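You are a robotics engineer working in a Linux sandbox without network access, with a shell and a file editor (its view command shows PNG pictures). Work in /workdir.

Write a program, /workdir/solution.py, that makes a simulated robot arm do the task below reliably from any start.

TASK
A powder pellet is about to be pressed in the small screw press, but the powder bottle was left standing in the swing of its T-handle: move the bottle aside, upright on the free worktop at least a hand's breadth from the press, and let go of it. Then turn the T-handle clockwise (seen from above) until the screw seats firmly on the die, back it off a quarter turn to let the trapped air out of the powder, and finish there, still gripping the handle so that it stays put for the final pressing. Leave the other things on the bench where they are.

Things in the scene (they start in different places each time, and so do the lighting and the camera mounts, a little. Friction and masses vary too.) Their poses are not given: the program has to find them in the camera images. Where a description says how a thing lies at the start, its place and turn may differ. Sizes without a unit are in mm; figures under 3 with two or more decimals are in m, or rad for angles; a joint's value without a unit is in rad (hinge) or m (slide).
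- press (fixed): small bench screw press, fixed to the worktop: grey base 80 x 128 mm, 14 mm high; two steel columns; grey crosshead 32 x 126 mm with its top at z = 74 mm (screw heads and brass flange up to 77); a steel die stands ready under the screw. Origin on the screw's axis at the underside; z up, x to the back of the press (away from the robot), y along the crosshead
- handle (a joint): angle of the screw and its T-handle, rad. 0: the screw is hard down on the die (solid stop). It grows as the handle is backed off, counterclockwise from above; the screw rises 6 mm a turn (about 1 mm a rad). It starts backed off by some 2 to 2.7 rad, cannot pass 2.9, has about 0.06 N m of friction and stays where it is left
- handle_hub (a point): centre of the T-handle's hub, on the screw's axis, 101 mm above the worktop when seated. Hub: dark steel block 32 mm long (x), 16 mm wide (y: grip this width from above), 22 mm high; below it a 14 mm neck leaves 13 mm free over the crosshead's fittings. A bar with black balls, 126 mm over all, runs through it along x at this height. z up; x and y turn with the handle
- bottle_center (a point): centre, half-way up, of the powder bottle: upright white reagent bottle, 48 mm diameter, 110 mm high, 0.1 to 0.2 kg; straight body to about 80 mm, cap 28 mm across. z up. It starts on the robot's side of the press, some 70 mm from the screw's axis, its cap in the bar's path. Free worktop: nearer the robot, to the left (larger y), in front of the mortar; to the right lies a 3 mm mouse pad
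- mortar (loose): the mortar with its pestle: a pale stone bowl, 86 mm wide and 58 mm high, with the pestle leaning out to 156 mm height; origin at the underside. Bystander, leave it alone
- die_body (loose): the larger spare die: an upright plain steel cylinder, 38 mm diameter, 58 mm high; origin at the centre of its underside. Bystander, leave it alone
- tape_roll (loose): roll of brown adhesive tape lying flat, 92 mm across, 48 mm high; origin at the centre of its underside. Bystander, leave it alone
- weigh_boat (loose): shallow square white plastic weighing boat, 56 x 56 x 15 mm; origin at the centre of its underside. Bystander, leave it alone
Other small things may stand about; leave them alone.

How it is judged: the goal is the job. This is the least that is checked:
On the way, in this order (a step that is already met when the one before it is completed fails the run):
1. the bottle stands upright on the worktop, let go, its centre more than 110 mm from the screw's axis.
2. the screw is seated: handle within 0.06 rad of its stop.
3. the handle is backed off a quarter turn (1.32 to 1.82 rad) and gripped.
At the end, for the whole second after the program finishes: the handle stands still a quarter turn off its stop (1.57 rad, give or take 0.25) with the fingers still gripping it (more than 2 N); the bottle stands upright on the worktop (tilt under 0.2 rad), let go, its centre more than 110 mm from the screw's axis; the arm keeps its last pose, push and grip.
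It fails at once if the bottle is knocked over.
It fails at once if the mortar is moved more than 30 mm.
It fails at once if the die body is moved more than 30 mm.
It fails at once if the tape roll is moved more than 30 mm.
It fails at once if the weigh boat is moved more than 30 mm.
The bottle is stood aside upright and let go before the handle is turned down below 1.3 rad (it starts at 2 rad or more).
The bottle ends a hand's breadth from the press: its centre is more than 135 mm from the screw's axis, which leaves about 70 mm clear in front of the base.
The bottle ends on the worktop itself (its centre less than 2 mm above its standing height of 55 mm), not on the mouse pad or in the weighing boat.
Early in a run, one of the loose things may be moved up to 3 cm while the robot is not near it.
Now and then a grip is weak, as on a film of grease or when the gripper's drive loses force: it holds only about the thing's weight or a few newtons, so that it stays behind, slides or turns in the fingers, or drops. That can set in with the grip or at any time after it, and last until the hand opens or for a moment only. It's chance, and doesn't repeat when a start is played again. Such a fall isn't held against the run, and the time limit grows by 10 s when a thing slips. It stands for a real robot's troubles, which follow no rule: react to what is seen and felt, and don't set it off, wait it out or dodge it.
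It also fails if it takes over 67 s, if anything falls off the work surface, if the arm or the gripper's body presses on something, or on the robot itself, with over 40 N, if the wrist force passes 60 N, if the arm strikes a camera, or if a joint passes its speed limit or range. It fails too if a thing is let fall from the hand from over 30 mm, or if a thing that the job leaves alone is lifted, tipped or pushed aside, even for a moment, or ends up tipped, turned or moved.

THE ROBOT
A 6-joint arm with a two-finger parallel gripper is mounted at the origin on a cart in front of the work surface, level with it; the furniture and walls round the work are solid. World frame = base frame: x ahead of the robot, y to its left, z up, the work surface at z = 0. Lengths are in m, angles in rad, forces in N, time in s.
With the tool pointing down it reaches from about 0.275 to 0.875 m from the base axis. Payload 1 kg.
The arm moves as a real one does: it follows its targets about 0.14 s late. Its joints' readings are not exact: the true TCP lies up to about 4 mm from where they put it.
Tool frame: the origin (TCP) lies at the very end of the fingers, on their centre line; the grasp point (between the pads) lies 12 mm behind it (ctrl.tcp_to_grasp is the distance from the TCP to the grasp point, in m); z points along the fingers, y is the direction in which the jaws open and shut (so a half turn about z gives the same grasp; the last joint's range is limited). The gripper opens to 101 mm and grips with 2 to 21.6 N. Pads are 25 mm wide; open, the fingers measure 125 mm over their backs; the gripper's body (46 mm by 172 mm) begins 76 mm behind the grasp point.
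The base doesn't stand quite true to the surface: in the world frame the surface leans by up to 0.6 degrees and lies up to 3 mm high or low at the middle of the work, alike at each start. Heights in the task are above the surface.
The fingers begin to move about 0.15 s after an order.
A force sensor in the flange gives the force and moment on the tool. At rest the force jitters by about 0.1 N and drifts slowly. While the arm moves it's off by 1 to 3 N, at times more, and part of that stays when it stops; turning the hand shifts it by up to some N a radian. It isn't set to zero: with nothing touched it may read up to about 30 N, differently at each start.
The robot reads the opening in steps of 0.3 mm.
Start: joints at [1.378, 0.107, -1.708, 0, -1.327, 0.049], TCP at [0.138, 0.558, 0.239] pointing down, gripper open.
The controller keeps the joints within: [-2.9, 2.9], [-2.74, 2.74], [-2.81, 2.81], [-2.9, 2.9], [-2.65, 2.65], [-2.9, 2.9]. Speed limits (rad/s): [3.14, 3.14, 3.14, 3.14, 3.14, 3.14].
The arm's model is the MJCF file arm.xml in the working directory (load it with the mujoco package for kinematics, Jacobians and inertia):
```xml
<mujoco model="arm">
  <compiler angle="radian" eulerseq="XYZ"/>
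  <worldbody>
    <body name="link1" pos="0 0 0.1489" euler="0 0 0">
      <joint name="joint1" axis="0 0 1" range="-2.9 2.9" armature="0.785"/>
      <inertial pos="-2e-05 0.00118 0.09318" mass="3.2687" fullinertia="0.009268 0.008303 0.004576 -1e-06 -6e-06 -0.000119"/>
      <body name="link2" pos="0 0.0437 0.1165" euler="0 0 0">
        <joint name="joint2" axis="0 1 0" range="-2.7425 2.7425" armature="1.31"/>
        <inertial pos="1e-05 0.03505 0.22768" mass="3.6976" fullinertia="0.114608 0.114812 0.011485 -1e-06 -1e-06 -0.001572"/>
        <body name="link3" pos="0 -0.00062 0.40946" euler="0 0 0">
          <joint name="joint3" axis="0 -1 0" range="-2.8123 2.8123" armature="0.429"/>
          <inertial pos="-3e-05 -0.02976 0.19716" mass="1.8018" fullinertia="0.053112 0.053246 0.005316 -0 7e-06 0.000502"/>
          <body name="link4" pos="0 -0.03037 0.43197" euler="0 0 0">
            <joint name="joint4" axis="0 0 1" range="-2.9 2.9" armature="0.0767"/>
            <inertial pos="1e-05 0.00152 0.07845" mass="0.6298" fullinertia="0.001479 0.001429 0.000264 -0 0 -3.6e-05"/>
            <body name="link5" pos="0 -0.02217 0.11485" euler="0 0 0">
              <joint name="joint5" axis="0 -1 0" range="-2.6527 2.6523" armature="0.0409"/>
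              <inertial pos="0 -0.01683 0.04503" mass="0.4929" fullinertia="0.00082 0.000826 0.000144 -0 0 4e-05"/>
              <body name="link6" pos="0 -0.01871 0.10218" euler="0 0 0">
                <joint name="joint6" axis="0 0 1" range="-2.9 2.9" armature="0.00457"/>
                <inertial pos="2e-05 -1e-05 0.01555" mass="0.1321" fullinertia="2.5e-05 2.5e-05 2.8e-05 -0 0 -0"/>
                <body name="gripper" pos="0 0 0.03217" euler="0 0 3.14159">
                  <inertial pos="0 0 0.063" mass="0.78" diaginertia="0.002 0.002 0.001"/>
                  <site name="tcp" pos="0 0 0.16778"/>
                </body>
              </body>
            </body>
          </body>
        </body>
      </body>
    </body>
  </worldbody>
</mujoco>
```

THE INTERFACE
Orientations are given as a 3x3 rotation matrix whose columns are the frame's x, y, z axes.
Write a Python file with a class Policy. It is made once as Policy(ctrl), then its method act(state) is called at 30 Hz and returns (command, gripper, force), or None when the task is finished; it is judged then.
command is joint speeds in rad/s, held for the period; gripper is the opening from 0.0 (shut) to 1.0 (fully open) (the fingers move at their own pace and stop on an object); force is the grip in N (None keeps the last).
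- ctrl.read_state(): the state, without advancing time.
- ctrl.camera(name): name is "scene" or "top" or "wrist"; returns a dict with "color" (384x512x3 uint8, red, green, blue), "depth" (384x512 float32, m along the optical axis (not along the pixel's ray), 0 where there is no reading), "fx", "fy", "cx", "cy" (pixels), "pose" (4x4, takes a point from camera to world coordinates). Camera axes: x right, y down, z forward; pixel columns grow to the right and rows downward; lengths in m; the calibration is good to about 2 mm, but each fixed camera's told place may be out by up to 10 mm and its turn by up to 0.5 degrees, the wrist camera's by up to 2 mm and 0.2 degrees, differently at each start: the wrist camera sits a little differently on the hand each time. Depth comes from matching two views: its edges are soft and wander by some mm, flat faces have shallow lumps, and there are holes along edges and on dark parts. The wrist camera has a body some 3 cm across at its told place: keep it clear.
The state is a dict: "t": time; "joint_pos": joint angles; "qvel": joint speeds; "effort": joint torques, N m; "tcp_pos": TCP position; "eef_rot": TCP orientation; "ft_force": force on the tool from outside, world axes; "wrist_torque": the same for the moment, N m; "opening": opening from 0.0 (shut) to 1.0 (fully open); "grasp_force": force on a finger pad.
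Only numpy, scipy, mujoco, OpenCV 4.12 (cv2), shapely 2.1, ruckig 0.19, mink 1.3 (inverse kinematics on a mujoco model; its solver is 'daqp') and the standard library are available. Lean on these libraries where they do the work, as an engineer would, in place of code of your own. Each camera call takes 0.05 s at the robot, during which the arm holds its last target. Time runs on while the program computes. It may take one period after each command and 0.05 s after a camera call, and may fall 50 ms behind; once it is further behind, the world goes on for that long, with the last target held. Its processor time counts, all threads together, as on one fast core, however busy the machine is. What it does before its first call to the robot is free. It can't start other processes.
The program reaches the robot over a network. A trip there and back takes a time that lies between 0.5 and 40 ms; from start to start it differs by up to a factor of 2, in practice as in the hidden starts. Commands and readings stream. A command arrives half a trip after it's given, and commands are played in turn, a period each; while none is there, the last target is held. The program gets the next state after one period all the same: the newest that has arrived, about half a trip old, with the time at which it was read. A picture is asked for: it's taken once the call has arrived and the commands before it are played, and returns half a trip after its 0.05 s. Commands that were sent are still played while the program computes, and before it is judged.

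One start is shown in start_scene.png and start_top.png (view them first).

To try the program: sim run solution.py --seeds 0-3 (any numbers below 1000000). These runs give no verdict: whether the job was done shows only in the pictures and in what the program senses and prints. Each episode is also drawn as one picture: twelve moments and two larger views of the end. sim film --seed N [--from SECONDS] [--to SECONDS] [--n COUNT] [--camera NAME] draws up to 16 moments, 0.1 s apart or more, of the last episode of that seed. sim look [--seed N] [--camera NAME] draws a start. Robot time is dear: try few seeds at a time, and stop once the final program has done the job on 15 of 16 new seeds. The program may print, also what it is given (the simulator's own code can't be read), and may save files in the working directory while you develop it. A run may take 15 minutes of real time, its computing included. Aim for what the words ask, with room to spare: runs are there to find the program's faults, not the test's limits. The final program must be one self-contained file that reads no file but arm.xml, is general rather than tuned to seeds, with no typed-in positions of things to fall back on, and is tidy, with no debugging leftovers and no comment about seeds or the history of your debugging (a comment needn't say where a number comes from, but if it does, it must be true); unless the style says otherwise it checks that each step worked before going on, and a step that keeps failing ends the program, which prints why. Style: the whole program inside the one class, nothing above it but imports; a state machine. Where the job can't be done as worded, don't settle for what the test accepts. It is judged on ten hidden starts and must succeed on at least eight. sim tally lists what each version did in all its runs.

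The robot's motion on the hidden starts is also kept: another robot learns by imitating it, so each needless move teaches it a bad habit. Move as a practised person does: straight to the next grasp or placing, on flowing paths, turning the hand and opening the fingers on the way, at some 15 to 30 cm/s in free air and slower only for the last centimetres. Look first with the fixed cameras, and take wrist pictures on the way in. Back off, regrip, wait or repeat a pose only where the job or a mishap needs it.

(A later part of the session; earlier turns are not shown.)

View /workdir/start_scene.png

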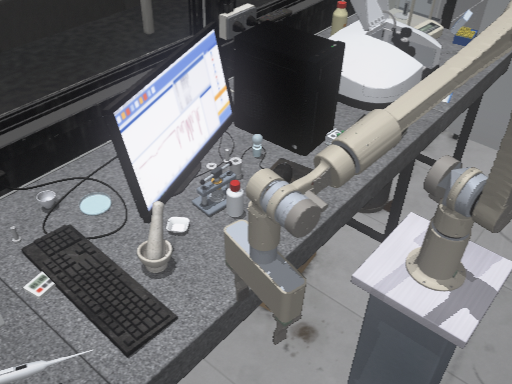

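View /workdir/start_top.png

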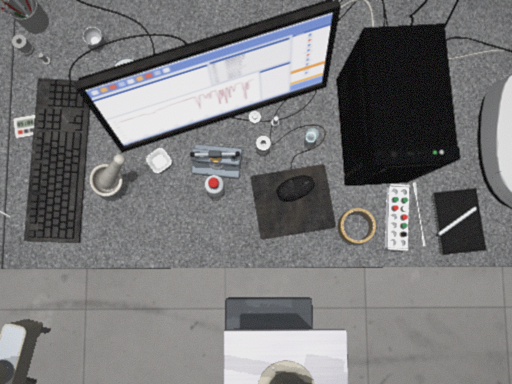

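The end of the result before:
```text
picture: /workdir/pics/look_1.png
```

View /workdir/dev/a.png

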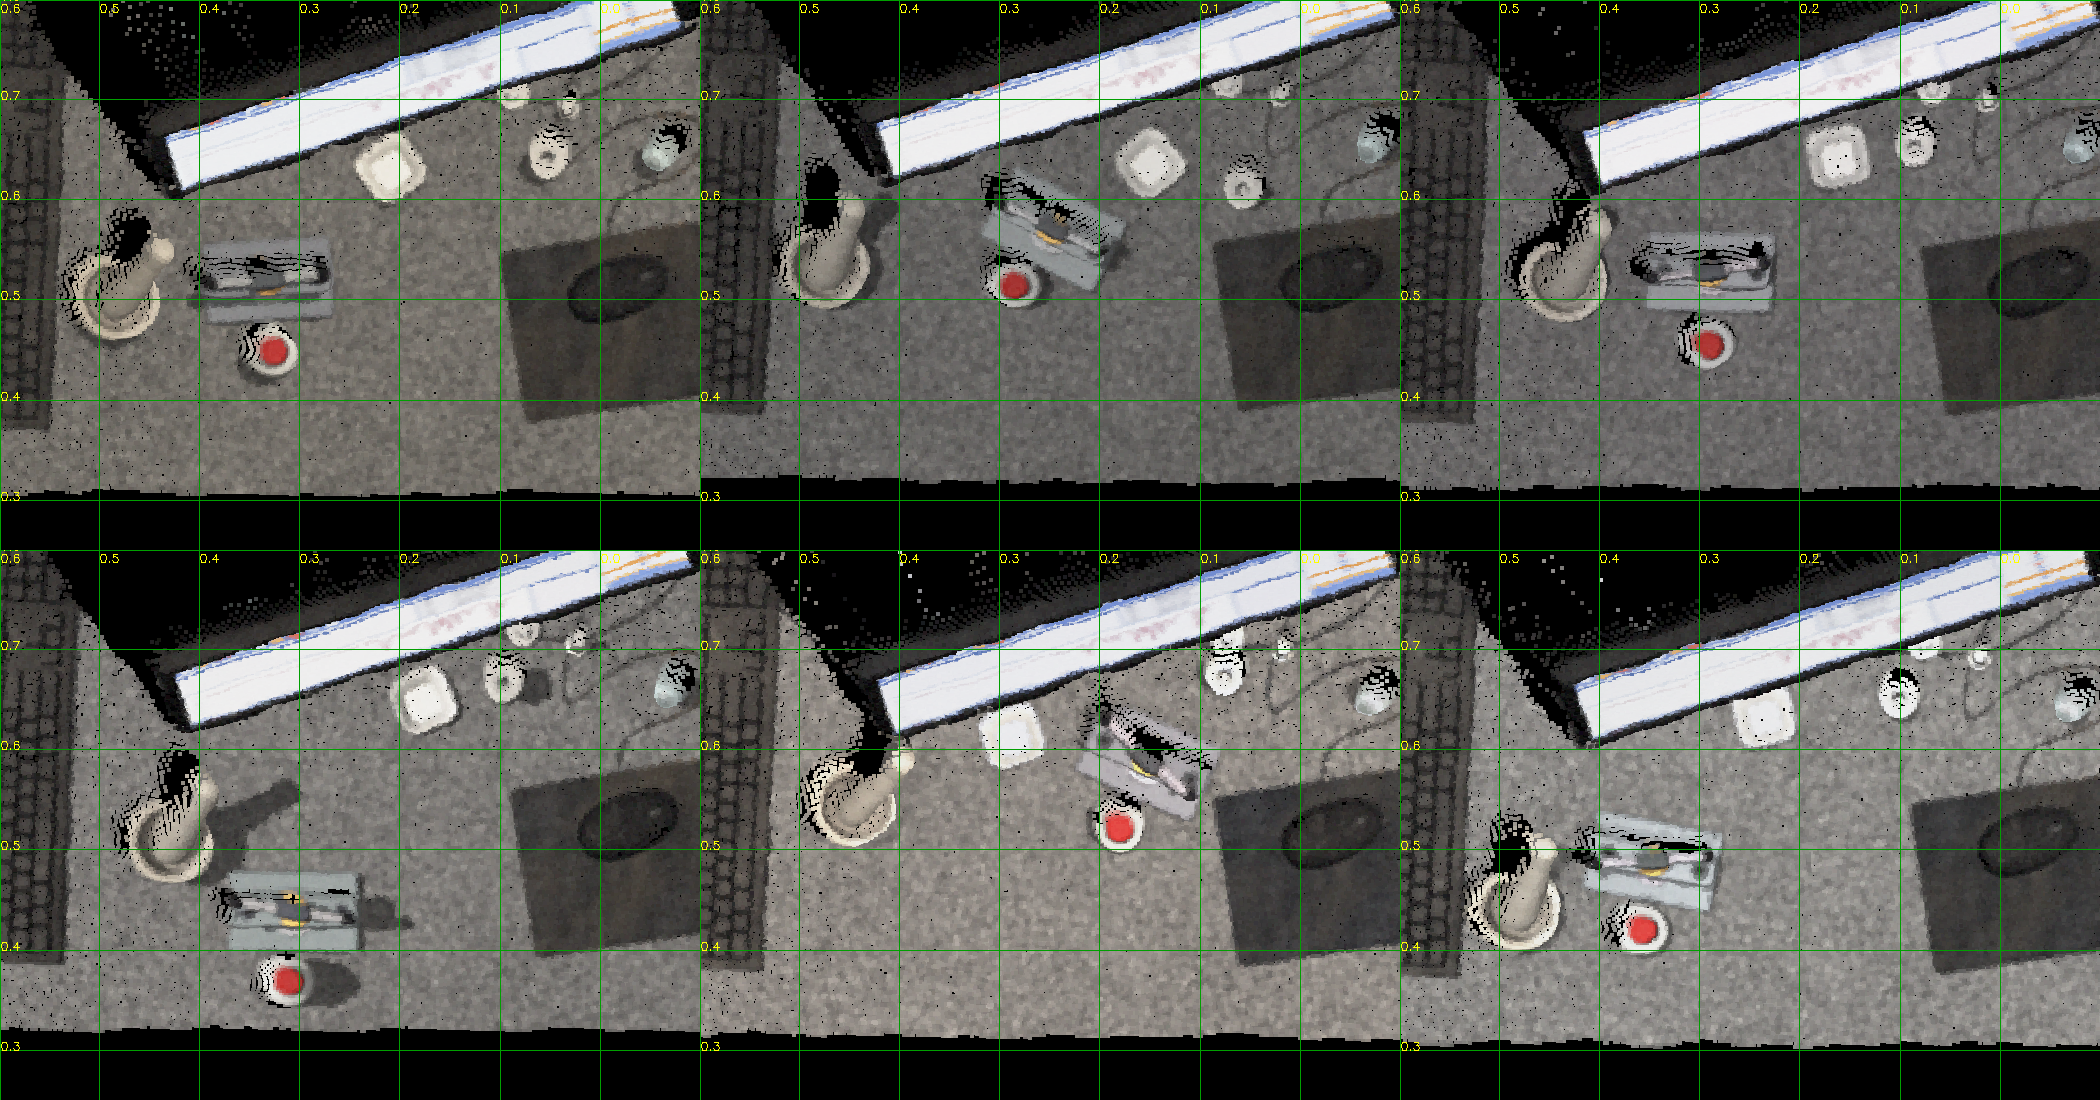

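```bash
cd /workdir; cat > dev/probe.py <<'E'
import cv2, mink, mujoco, numpy as np, ruckig, pickle, time
from scipy.spatial.transform import Rotation
class Policy:
    DT=1/30
    def __init__(s, ctrl):
        s.c=ctrl
        s.cfg=mink.Configuration(mujoco.MjModel.from_xml_path('arm.xml'))
        s.task=mink.FrameTask('tcp','site',1.0,0.3)
        s.g=s.run(); s.log=[]; s.pics=[]
    def act(s,st):
        s.st=st
        return next(s.g,None)
    def go(s,goal,hold,every):
        s.i.target_position=list(goal); n=0;k=0
        while n<hold:
            r=s.o.update(s.i,s.out); s.out.pass_to_input(s.i); p=np.array(s.out.new_position)
            n+=r==ruckig.Result.Finished; k+=1
            R=Rotation.from_euler('ZX',[p[3],np.pi]).as_matrix()
            s.task.set_target(mink.SE3.from_rotation_and_translation(mink.SO3.from_matrix(R),p[:3]))
            q=s.cfg.q
            for _ in range(2): s.cfg.integrate_inplace(mink.solve_ik(s.cfg,[s.task],s.DT,'daqp',1e-8),s.DT)
            s.log.append((s.st,p,s.cfg.q))
            if (k%every==0 and n==0 and np.linalg.norm(p[:2]-goal[:2])<.2) or n==hold: s.pics.append((s.st,s.c.camera('wrist')))
            yield (s.cfg.q-q)/s.DT,s.open,20
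    def run(s):
        c=s.c.camera('top'); d=c['depth']; v,u=np.mgrid[:384,:512]
        P=np.stack([(u-c['cx'])/c['fx']*d,(v-c['cy'])/c['fy']*d,d],-1)@c['pose'][:3,:3].T+c['pose'][:3,3]
        k=c['color'].astype(float); m=(k[...,0]>1.8*k[...,1:].max(-1))&(k[...,0]>80)&(abs(P[...,2]-.105)<.03)&(P[...,0]<.6)
        b=np.median(P[m],0); print(b,m.sum())
        s.cfg.update(s.st['joint_pos'])
        s.o=ruckig.Ruckig(4,s.DT); s.i=ruckig.InputParameter(4); s.out=ruckig.OutputParameter(4)
        R=s.st['eef_rot']; s.i.current_position=[*s.st['tcp_pos'],np.arctan2(R[1,0],R[0,0])]
        s.i.max_velocity=[.22,.22,.2,1.5]; s.i.max_acceleration=[.7,.7,.7,4]; s.i.max_jerk=[4,4,4,25]
        s.open=.75
        yield from s.go(np.array([b[0],b[1],.18,-.1]),30,10)
        s.open=.45
        yield from s.go(np.array([b[0]+.06,b[1]-.01,.18,1.45]),20,20)
        yield from s.go(np.array([b[0]+.06,b[1]-.01,.14,1.45]),20,100)
        s.pics.append((s.st,s.c.camera('top')));s.pics.append((s.st,s.c.camera('scene')))
        pickle.dump((c,s.log,s.pics),open(f'/workdir/dev/probe_{int(b[1]*1000)}.pkl','wb'))
E
sim run dev/probe.py --seeds 6-7; ls dev pics
```

```text
seed 6: ran (8.38 s)
  peaks (forces smoothed over 0.04 s; joint_speed as a share of its limit): {'wrist_N': 2.4, 'joint_speed': 0.49}
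  printed:
    [0.44148108 0.24512269 0.10625347] 75
seed 7: ran (8.52 s)
  peaks (forces smoothed over 0.04 s; joint_speed as a share of its limit): {'wrist_N': 2.05, 'joint_speed': 0.49}
  printed:
    [0.47081647 0.3238725  0.1062347 ] 80
seed 6 drawn, picture: /workdir/pics/film_8_6.png
seed 7 drawn, picture: /workdir/pics/film_8_7.png
2 run
dev:
a.png
b.png
c.png
cap.py
cap0.pkl
cap1.pkl
cap2.pkl
cap3.pkl
cap4.pkl
cap5.pkl
o.py
probe.py
probe_245.pkl
probe_323.pkl
v.py

pics:
film_8_6.png
film_8_7.png
look_1.png
```

```bash
cd /workdir; cat > dev/p.py <<'E'
import sys,glob; sys.path.insert(0,'dev')
from v import *
np.set_printoptions(precision=4,suppress=True,linewidth=200)
c,log,pics=pickle.load(open('dev/probe_323.pkl','rb'))
print(len(pics))
ims=[np.vstack([p['color'][...,::-1],hmap(p)]) for s,p in pics]
while len(ims)%4: ims.append(ims[0]*0)
cv2.imwrite('dev/a.png',np.vstack([np.hstack(ims[i:i+4]) for i in range(0,len(ims),4)]))
for s,p,q in log[::4]: print(round(s['t'],3),(s['tcp_pos']-p[:3])*1000,(s['joint_pos']-q),s['ft_force'].round(1),s['wrist_torque'].round(3),round(s['opening'],3))
for f in glob.glob('dev/probe_*.pkl'):
  for s,c in pickle.load(open(f,'rb'))[2][:-2]:
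    P=cloud(c);k=c['color'].astype(float); m=(k[...,0]>1.8*k[...,1:].max(-1))&(k[...,0]>50)&(c['depth']>0)
    if m.sum()<50: continue
    z=np.percentile(P[m][:,2],70); m&=abs(P[...,2]-z)<.003
    print(s['t'],s['tcp_pos'],P[m].mean(0),m.sum(),np.median(P[...,2][(abs(P[...,2])<.01)]))
E
python dev/p.py; python -c "import matplotlib"
```

View /workdir/dev/a.png

View /workdir/pics/film_8_7.png

```text
10
0.0 [-0.0247  0.0247  0.0247] [-0.0013  0.0101  0.0111  0.0026 -0.0147 -0.0021] [ 2.8 -9.3  1. ] [-0.197 -0.06   0.019] 1.001
0.192 [-2.4861  3.7713  2.4908] [ 0.0051  0.0103  0.0158  0.0009 -0.0118 -0.0138] [ 2.7 -9.1  0.5] [-0.177 -0.067  0.024] 1.001
0.325 [-14.0609  17.9368   9.3767] [ 0.0313  0.0202  0.0392 -0.0005 -0.0099 -0.0533] [ 2.2 -9.1  0.8] [-0.155 -0.007  0.023] 0.902
0.458 [-27.8256  26.7085  10.5603] [ 0.0609  0.0269  0.0482 -0.0011 -0.0106 -0.0751] [ 1.4 -9.   1.1] [-0.19   0.007  0.03 ] 0.765
0.592 [-34.7913  28.5917  11.1552] [ 0.0771  0.0199  0.0417 -0.0015 -0.0106 -0.0721] [ 1.8 -9.7  0.7] [-0.224 -0.023  0.005] 0.75
0.725 [-35.5354  28.6974  11.302 ] [ 0.0813  0.0125  0.0342 -0.002  -0.0102 -0.069 ] [ 1.4 -9.6  0.8] [-0.224 -0.033 -0.017] 0.75
0.858 [-35.2377  28.5959  11.3897] [ 0.0829  0.0053  0.0269 -0.002  -0.01   -0.0672] [  2.3 -10.1   0.9] [-0.234 -0.047 -0.041] 0.75
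0.992 [-34.9065  28.4712  11.4237] [ 0.0838 -0.0019  0.0197 -0.0021 -0.0099 -0.0663] [  2.5 -10.3   1.4] [-0.23  -0.051 -0.045] 0.75
1.125 [-34.6302  28.2937  11.5353] [ 0.084  -0.0095  0.0122 -0.002  -0.0096 -0.066 ] [  3.2 -10.1  -0. ] [-0.24  -0.052 -0.062] 0.75
1.258 [-34.2099  28.352   12.2227] [ 0.0835 -0.0175  0.0052 -0.0021 -0.0092 -0.0664] [  2.9 -10.    1.8] [-0.231 -0.049 -0.068] 0.75
1.45 [-22.015   18.8914   9.0198] [ 0.0553 -0.0176 -0.0014 -0.0037 -0.0062 -0.0475] [  4.9 -11.6   1. ] [-0.305 -0.133 -0.105] 0.75
1.583 [-33.6631  26.6721  10.6489] [ 0.0778 -0.0297 -0.0109  0.0002 -0.0081 -0.065 ] [  0.8 -10.8   1.5] [-0.153  0.081 -0.095] 0.75
1.717 [-33.4492  27.1158  10.8458] [ 0.0774 -0.0347 -0.0166 -0.0018 -0.0076 -0.072 ] [  1.7 -11.2   1.5] [-0.241 -0.017 -0.118] 0.75
1.917 [-19.0911  20.1721   9.0666] [ 0.0502 -0.0203 -0.0049 -0.0025 -0.0074 -0.0634] [  1.9 -11.4  -0.2] [-0.295 -0.013 -0.13 ] 0.75
2.05 [-8.9016 16.0028 11.3366] [ 0.0332 -0.0137  0.0066 -0.0032 -0.0076 -0.0471] [  4.  -12.1   1.3] [-0.327 -0.123 -0.147] 0.75
2.242 [3.1835 3.9742 6.7968] [ 0.0035 -0.0017  0.0111 -0.0027 -0.0024 -0.0066] [  1.8 -12.    0.6] [-0.315 -0.06  -0.149] 0.75
2.375 [4.8748 3.9439 7.1918] [ 0.0014 -0.0006  0.0131 -0.0022 -0.0008 -0.001 ] [  2.  -11.1   0.7] [-0.27  -0.037 -0.139] 0.75
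2.508 [5.2975 4.2029 7.5222] [ 0.0012 -0.0004  0.014  -0.002  -0.0005 -0.0001] [  1.9 -11.2   0.9] [-0.266 -0.041 -0.138] 0.75
2.642 [5.5003 4.0569 7.4191] [ 0.0008 -0.      0.0142 -0.0021 -0.0004  0.    ] [  1.9 -11.2   0.6] [-0.265 -0.032 -0.14 ] 0.75
2.775 [5.7296 3.8674 7.4015] [ 0.0005  0.0002  0.0143 -0.0024 -0.0004  0.    ] [  1.9 -11.2   0.9] [-0.266 -0.04  -0.139] 0.75
2.908 [5.8297 3.741  7.3593] [ 0.0002  0.0003  0.0144 -0.0024 -0.0004  0.    ] [  2.1 -11.1   0.8] [-0.261 -0.037 -0.141] 0.75
3.042 [5.905  3.6716 7.3606] [ 0.0001  0.0003  0.0144 -0.0025 -0.0003  0.    ] [  2.2 -11.2   0.9] [-0.265 -0.037 -0.138] 0.75
3.175 [5.9288 3.6411 7.3626] [ 0.      0.0003  0.0144 -0.0026 -0.0003  0.    ] [  2.3 -11.1   0.9] [-0.263 -0.038 -0.132] 0.75
3.375 [5.2764 4.0187 7.3608] [ 0.0013 -0.0005  0.0135 -0.0026 -0.0002  0.0055] [  2.1 -11.3   1. ] [-0.269 -0.037 -0.136] 0.75
3.508 [0.6448 4.7433 7.3826] [ 0.0071 -0.0084  0.0047 -0.0024  0.0005  0.054 ] [  1.7 -11.5   1. ] [-0.265 -0.017 -0.148] 0.726
3.642 [-1.119   4.8951  7.436 ] [ 0.0092 -0.0123  0.0004 -0.0026  0.0017  0.1363] [  1.7 -10.9   0.4] [-0.266 -0.033 -0.147] 0.562
3.775 [-1.368   4.766   7.2289] [ 0.0093 -0.0126 -0.0004 -0.0027  0.002   0.2183] [  2.1 -11.5   0.5] [-0.267 -0.038 -0.144] 0.457
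3.908 [-1.3517  4.6793  7.1304] [ 0.0091 -0.0125 -0.0006 -0.0027  0.0021  0.2572] [  1.6 -12.1   1.4] [-0.249 -0.036 -0.118] 0.451
4.1 [-0.0813  4.1613  6.8989] [ 0.0072 -0.0101  0.0015 -0.0029  0.0018  0.2255] [  2.  -11.2   0.8] [-0.255 -0.04  -0.102] 0.451
4.233 [-1.0892  4.4826  7.0209] [ 0.0086 -0.0121 -0.0006 -0.0029  0.0024  0.2594] [  2.5 -10.6   0.9] [-0.256 -0.042 -0.07 ] 0.451
4.367 [-1.3344  4.5015  6.8375] [ 0.0087 -0.0122 -0.0012 -0.0028  0.0025  0.2654] [  3.4 -10.1   1. ] [-0.23  -0.042 -0.049] 0.451
4.5 [-1.3013  4.3944  6.7527] [ 0.0085 -0.0121 -0.0014 -0.0028  0.0026  0.2564] [ 2.1 -9.7  0.5] [-0.226 -0.037 -0.019] 0.451
4.633 [-1.2962  4.317   6.6488] [ 0.0084 -0.012  -0.0016 -0.0028  0.0027  0.2011] [ 1.9 -9.2  0.7] [-0.218 -0.039  0.006] 0.451
4.825 [0.2058 3.8296 6.403 ] [ 0.0063 -0.009   0.0014 -0.0029  0.0022  0.0882] [ 1.8 -9.3  0.7] [-0.225 -0.019  0.024] 0.451
4.958 [3.3361 3.932  6.52  ] [ 0.0037 -0.0033  0.0084 -0.003   0.0016  0.0334] [ 2.4 -9.3  1.4] [-0.223 -0.046  0.042] 0.451
5.092 [5.732  3.0112 6.295 ] [ 0.0003  0.0012  0.0134 -0.0029  0.0003  0.0062] [ 2.1 -9.1  1.2] [-0.214 -0.029  0.041] 0.451
5.225 [6.1361 3.0976 6.9196] [ 0.0001  0.0011  0.0144 -0.0029 -0.0001  0.0009] [ 2.1 -9.1  1. ] [-0.222 -0.026  0.038] 0.451
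5.358 [6.0102 2.9956 6.7319] [ 0.      0.0013  0.0143 -0.0028 -0.0003  0.0001] [ 2.  -9.3  0.8] [-0.222 -0.022  0.044] 0.451
5.492 [6.1057 3.0808 6.9484] [ 0.0001  0.0011  0.0144 -0.0028 -0.0002  0.    ] [ 2.2 -9.2  0.9] [-0.219 -0.03   0.036] 0.451
5.625 [6.0718 3.0721 7.0444] [ 0.0001  0.0008  0.0143 -0.0028 -0.0003  0.    ] [ 2.2 -9.3  0.9] [-0.217 -0.024  0.039] 0.451
5.817 [6.0729 3.1265 8.8827] [ 0.0001 -0.0009  0.0159 -0.0027 -0.0031 -0.    ] [ 2.2 -9.3  1. ] [-0.219 -0.032  0.039] 0.451
5.95 [ 6.507   3.4102 18.7379] [ 0.0001 -0.0091  0.0252 -0.0027 -0.0189 -0.    ] [ 1.7 -9.4  0.8] [-0.227 -0.013  0.035] 0.451
6.083 [ 8.0072  4.3331 28.5739] [ 0.0001 -0.0178  0.0339 -0.0029 -0.0313 -0.    ] [ 2.6 -9.6  1.7] [-0.21  -0.035  0.034] 0.451
6.217 [ 6.2745  3.3526 22.3861] [ 0.0001 -0.0137  0.0273 -0.0024 -0.0274 -0.    ] [ 2.2 -9.   0.8] [-0.219 -0.031  0.032] 0.451
6.35 [ 5.5312  2.8673 10.9005] [ 0.     -0.0033  0.0174 -0.0024 -0.0105 -0.    ] [ 2.6 -9.5  0.9] [-0.212 -0.03   0.031] 0.451
6.483 [6.0389 3.1812 7.1118] [ 0.      0.0005  0.0145 -0.0024 -0.0021  0.    ] [ 2.3 -9.2  1.3] [-0.208 -0.025  0.039] 0.451
6.617 [6.8165 3.6701 7.7445] [ 0.0001  0.      0.0151 -0.0026 -0.0004 -0.    ] [ 2.5 -9.4  1.8] [-0.21  -0.033  0.035] 0.451
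6.75 [6.5397 3.506  7.2736] [ 0.0001  0.0003  0.0146 -0.0025 -0.0004 -0.    ] [ 2.5 -9.4  1.1] [-0.217 -0.038  0.031] 0.451
6.883 [6.713  3.6043 7.5028] [ 0.0001  0.0002  0.0148 -0.0025 -0.0002 -0.    ] [ 2.7 -9.4  1.2] [-0.218 -0.038  0.03 ] 0.451
7.017 [6.5667 3.5163 7.3307] [ 0.0001  0.0002  0.0146 -0.0025 -0.0003 -0.    ] [ 2.6 -9.2  1.3] [-0.217 -0.027  0.04 ] 0.451
1.3583 [0.3406 0.4198 0.2075] [0.4679 0.3297 0.1034] 1082 -0.00599456683269034
1.75 [0.4141 0.3732 0.1979] [0.4708 0.3274 0.1037] 1325 -0.0053990661335586165
2.15 [0.4696 0.3321 0.1888] [0.4725 0.3266 0.104 ] 1168 -0.005287782919198958
3.2083 [0.4767 0.3275 0.1874] [0.4728 0.3264 0.1039] 1162 -0.005329878919826225
3.9417 [0.4943 0.3243 0.1871] [0.4724 0.3267 0.1039] 1079 -0.005359323022056078
4.6667 [0.5238 0.3195 0.1866] [0.471  0.3275 0.104 ] 1152 -0.0053392546030657795
5.625 [0.5369 0.3169 0.187 ] [0.4706 0.3273 0.104 ] 1218 -0.005234674059566458
7.0167 [0.5374 0.3174 0.1473] [0.4708 0.3273 0.1039] 1685 -0.005391852118459911
1.4167 [0.3407 0.3543 0.2064] [0.443  0.2514 0.1054] 1322 -0.004192744835354756
1.8083 [0.4123 0.2807 0.1956] [0.4446 0.2501 0.1058] 1261 -0.0036134318233235208
3.0667 [0.4477 0.2483 0.1873] [0.4455 0.2494 0.106 ] 1187 -0.003502005743792197
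3.7917 [0.4652 0.245  0.1871] [0.4458 0.2505 0.106 ] 1114 -0.0035361973845711714
4.525 [0.4948 0.2403 0.1866] [0.4446 0.2515 0.106 ] 1183 -0.003611484255381353
5.4833 [0.508  0.2377 0.1871] [0.4445 0.2514 0.1061] 1245 -0.0035071278201756484
6.875 [0.5086 0.2381 0.1473] [0.4447 0.2514 0.1061] 1789 -0.0037048170043774142
Traceback (most recent call last):
  File "<string>", line 1, in <module>
    import matplotlib
ModuleNotFoundError: No module named 'matplotlib'
```

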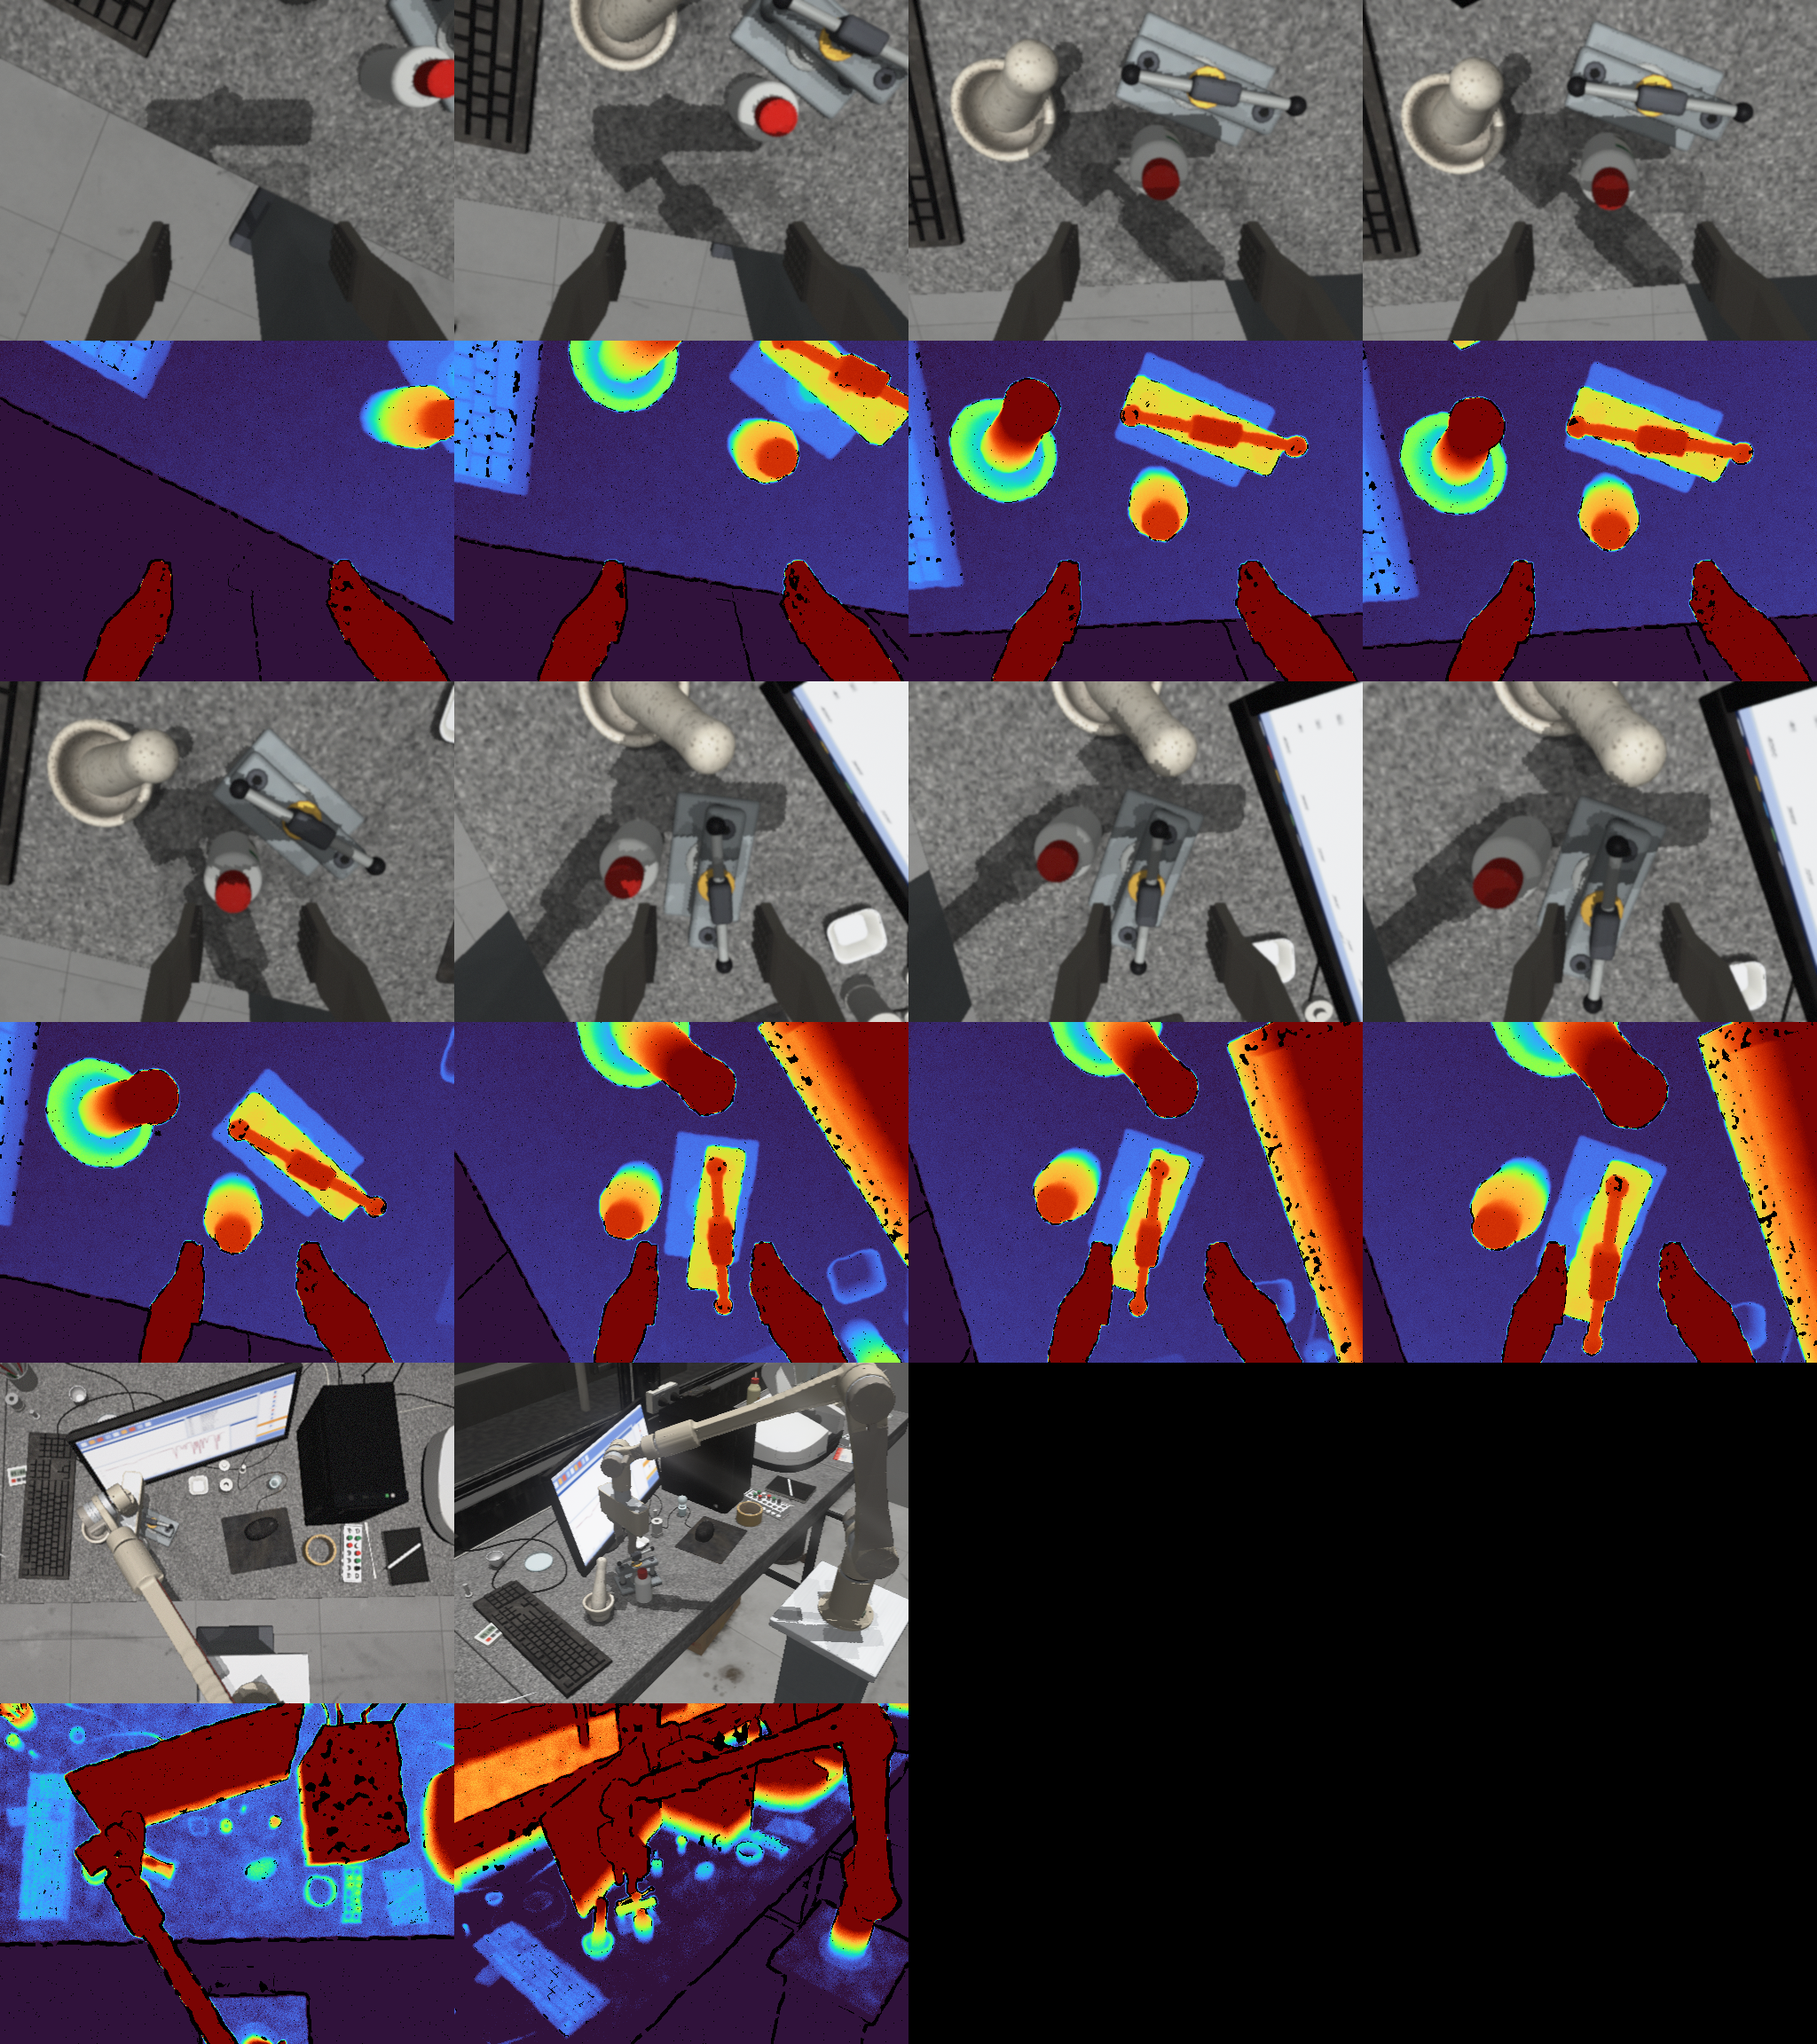

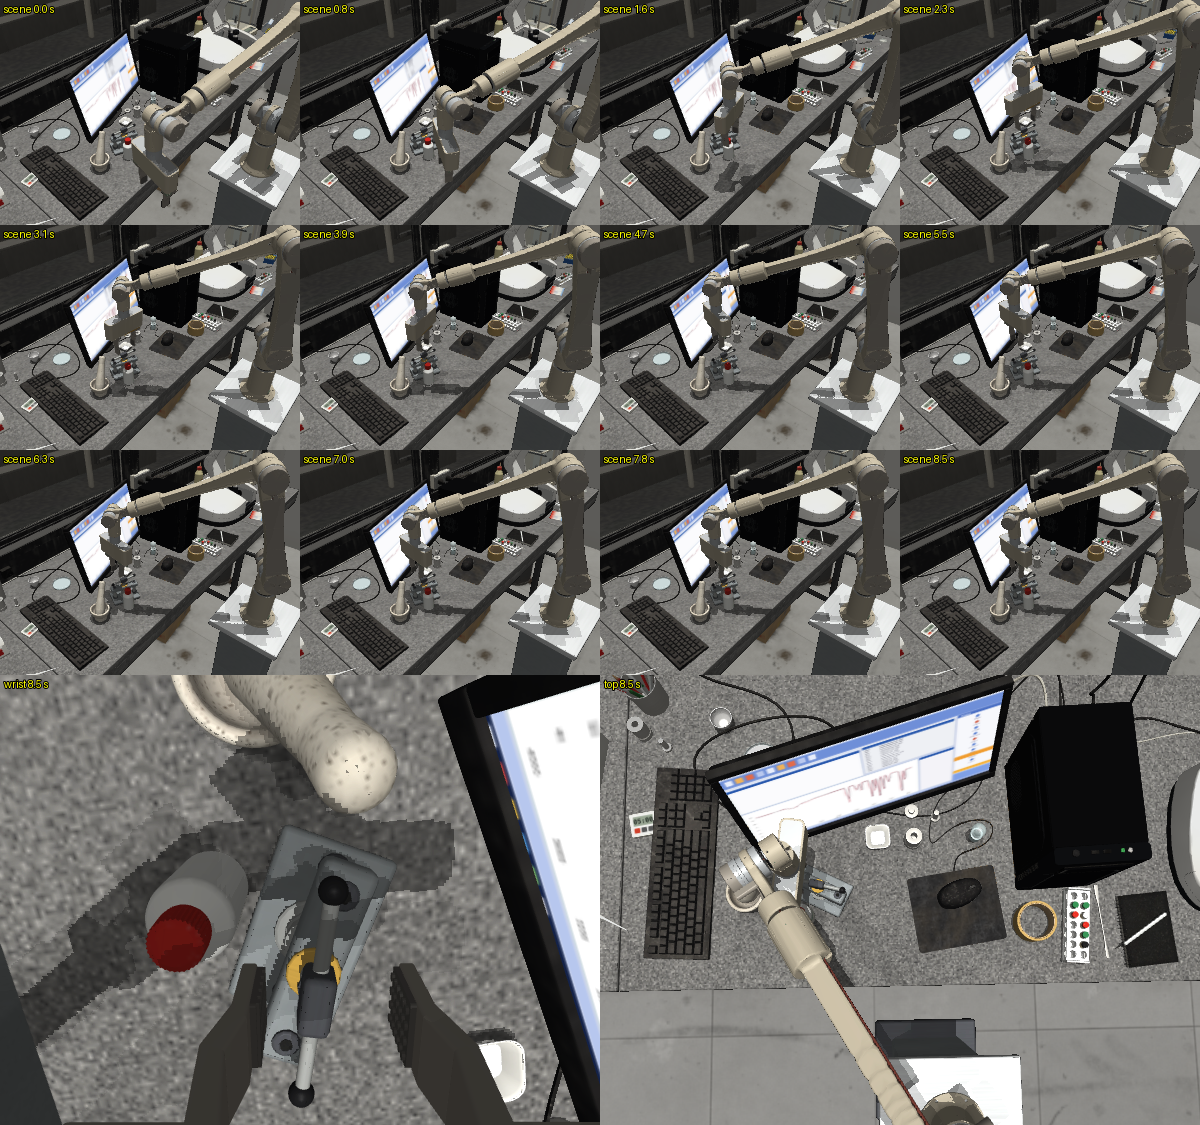

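```bash
cd /workdir; mkdir -p dev/looks; for s in $(seq 8 47); do f=$(sim look --seed $s --camera top | awk '{print $2}'); cp $f dev/looks/$s.png; done; python - <<'E'
import cv2,numpy as np
ims=[]
for s in range(8,48):
    im=cv2.imread(f'dev/looks/{s}.png'); sh=im.shape; im=cv2.resize(im,(512,384),interpolation=cv2.INTER_AREA)[95:285,60:310].copy(); cv2.putText(im,str(s),(2,15),0,.6,(0,255,255),2); ims.append(im)
print(sh)
cv2.imwrite('dev/a.png',np.vstack([np.hstack(ims[i:i+8]) for i in range(0,40,8)]))
E
```

View /workdir/dev/a.png

```text
(384, 512, 3)
```

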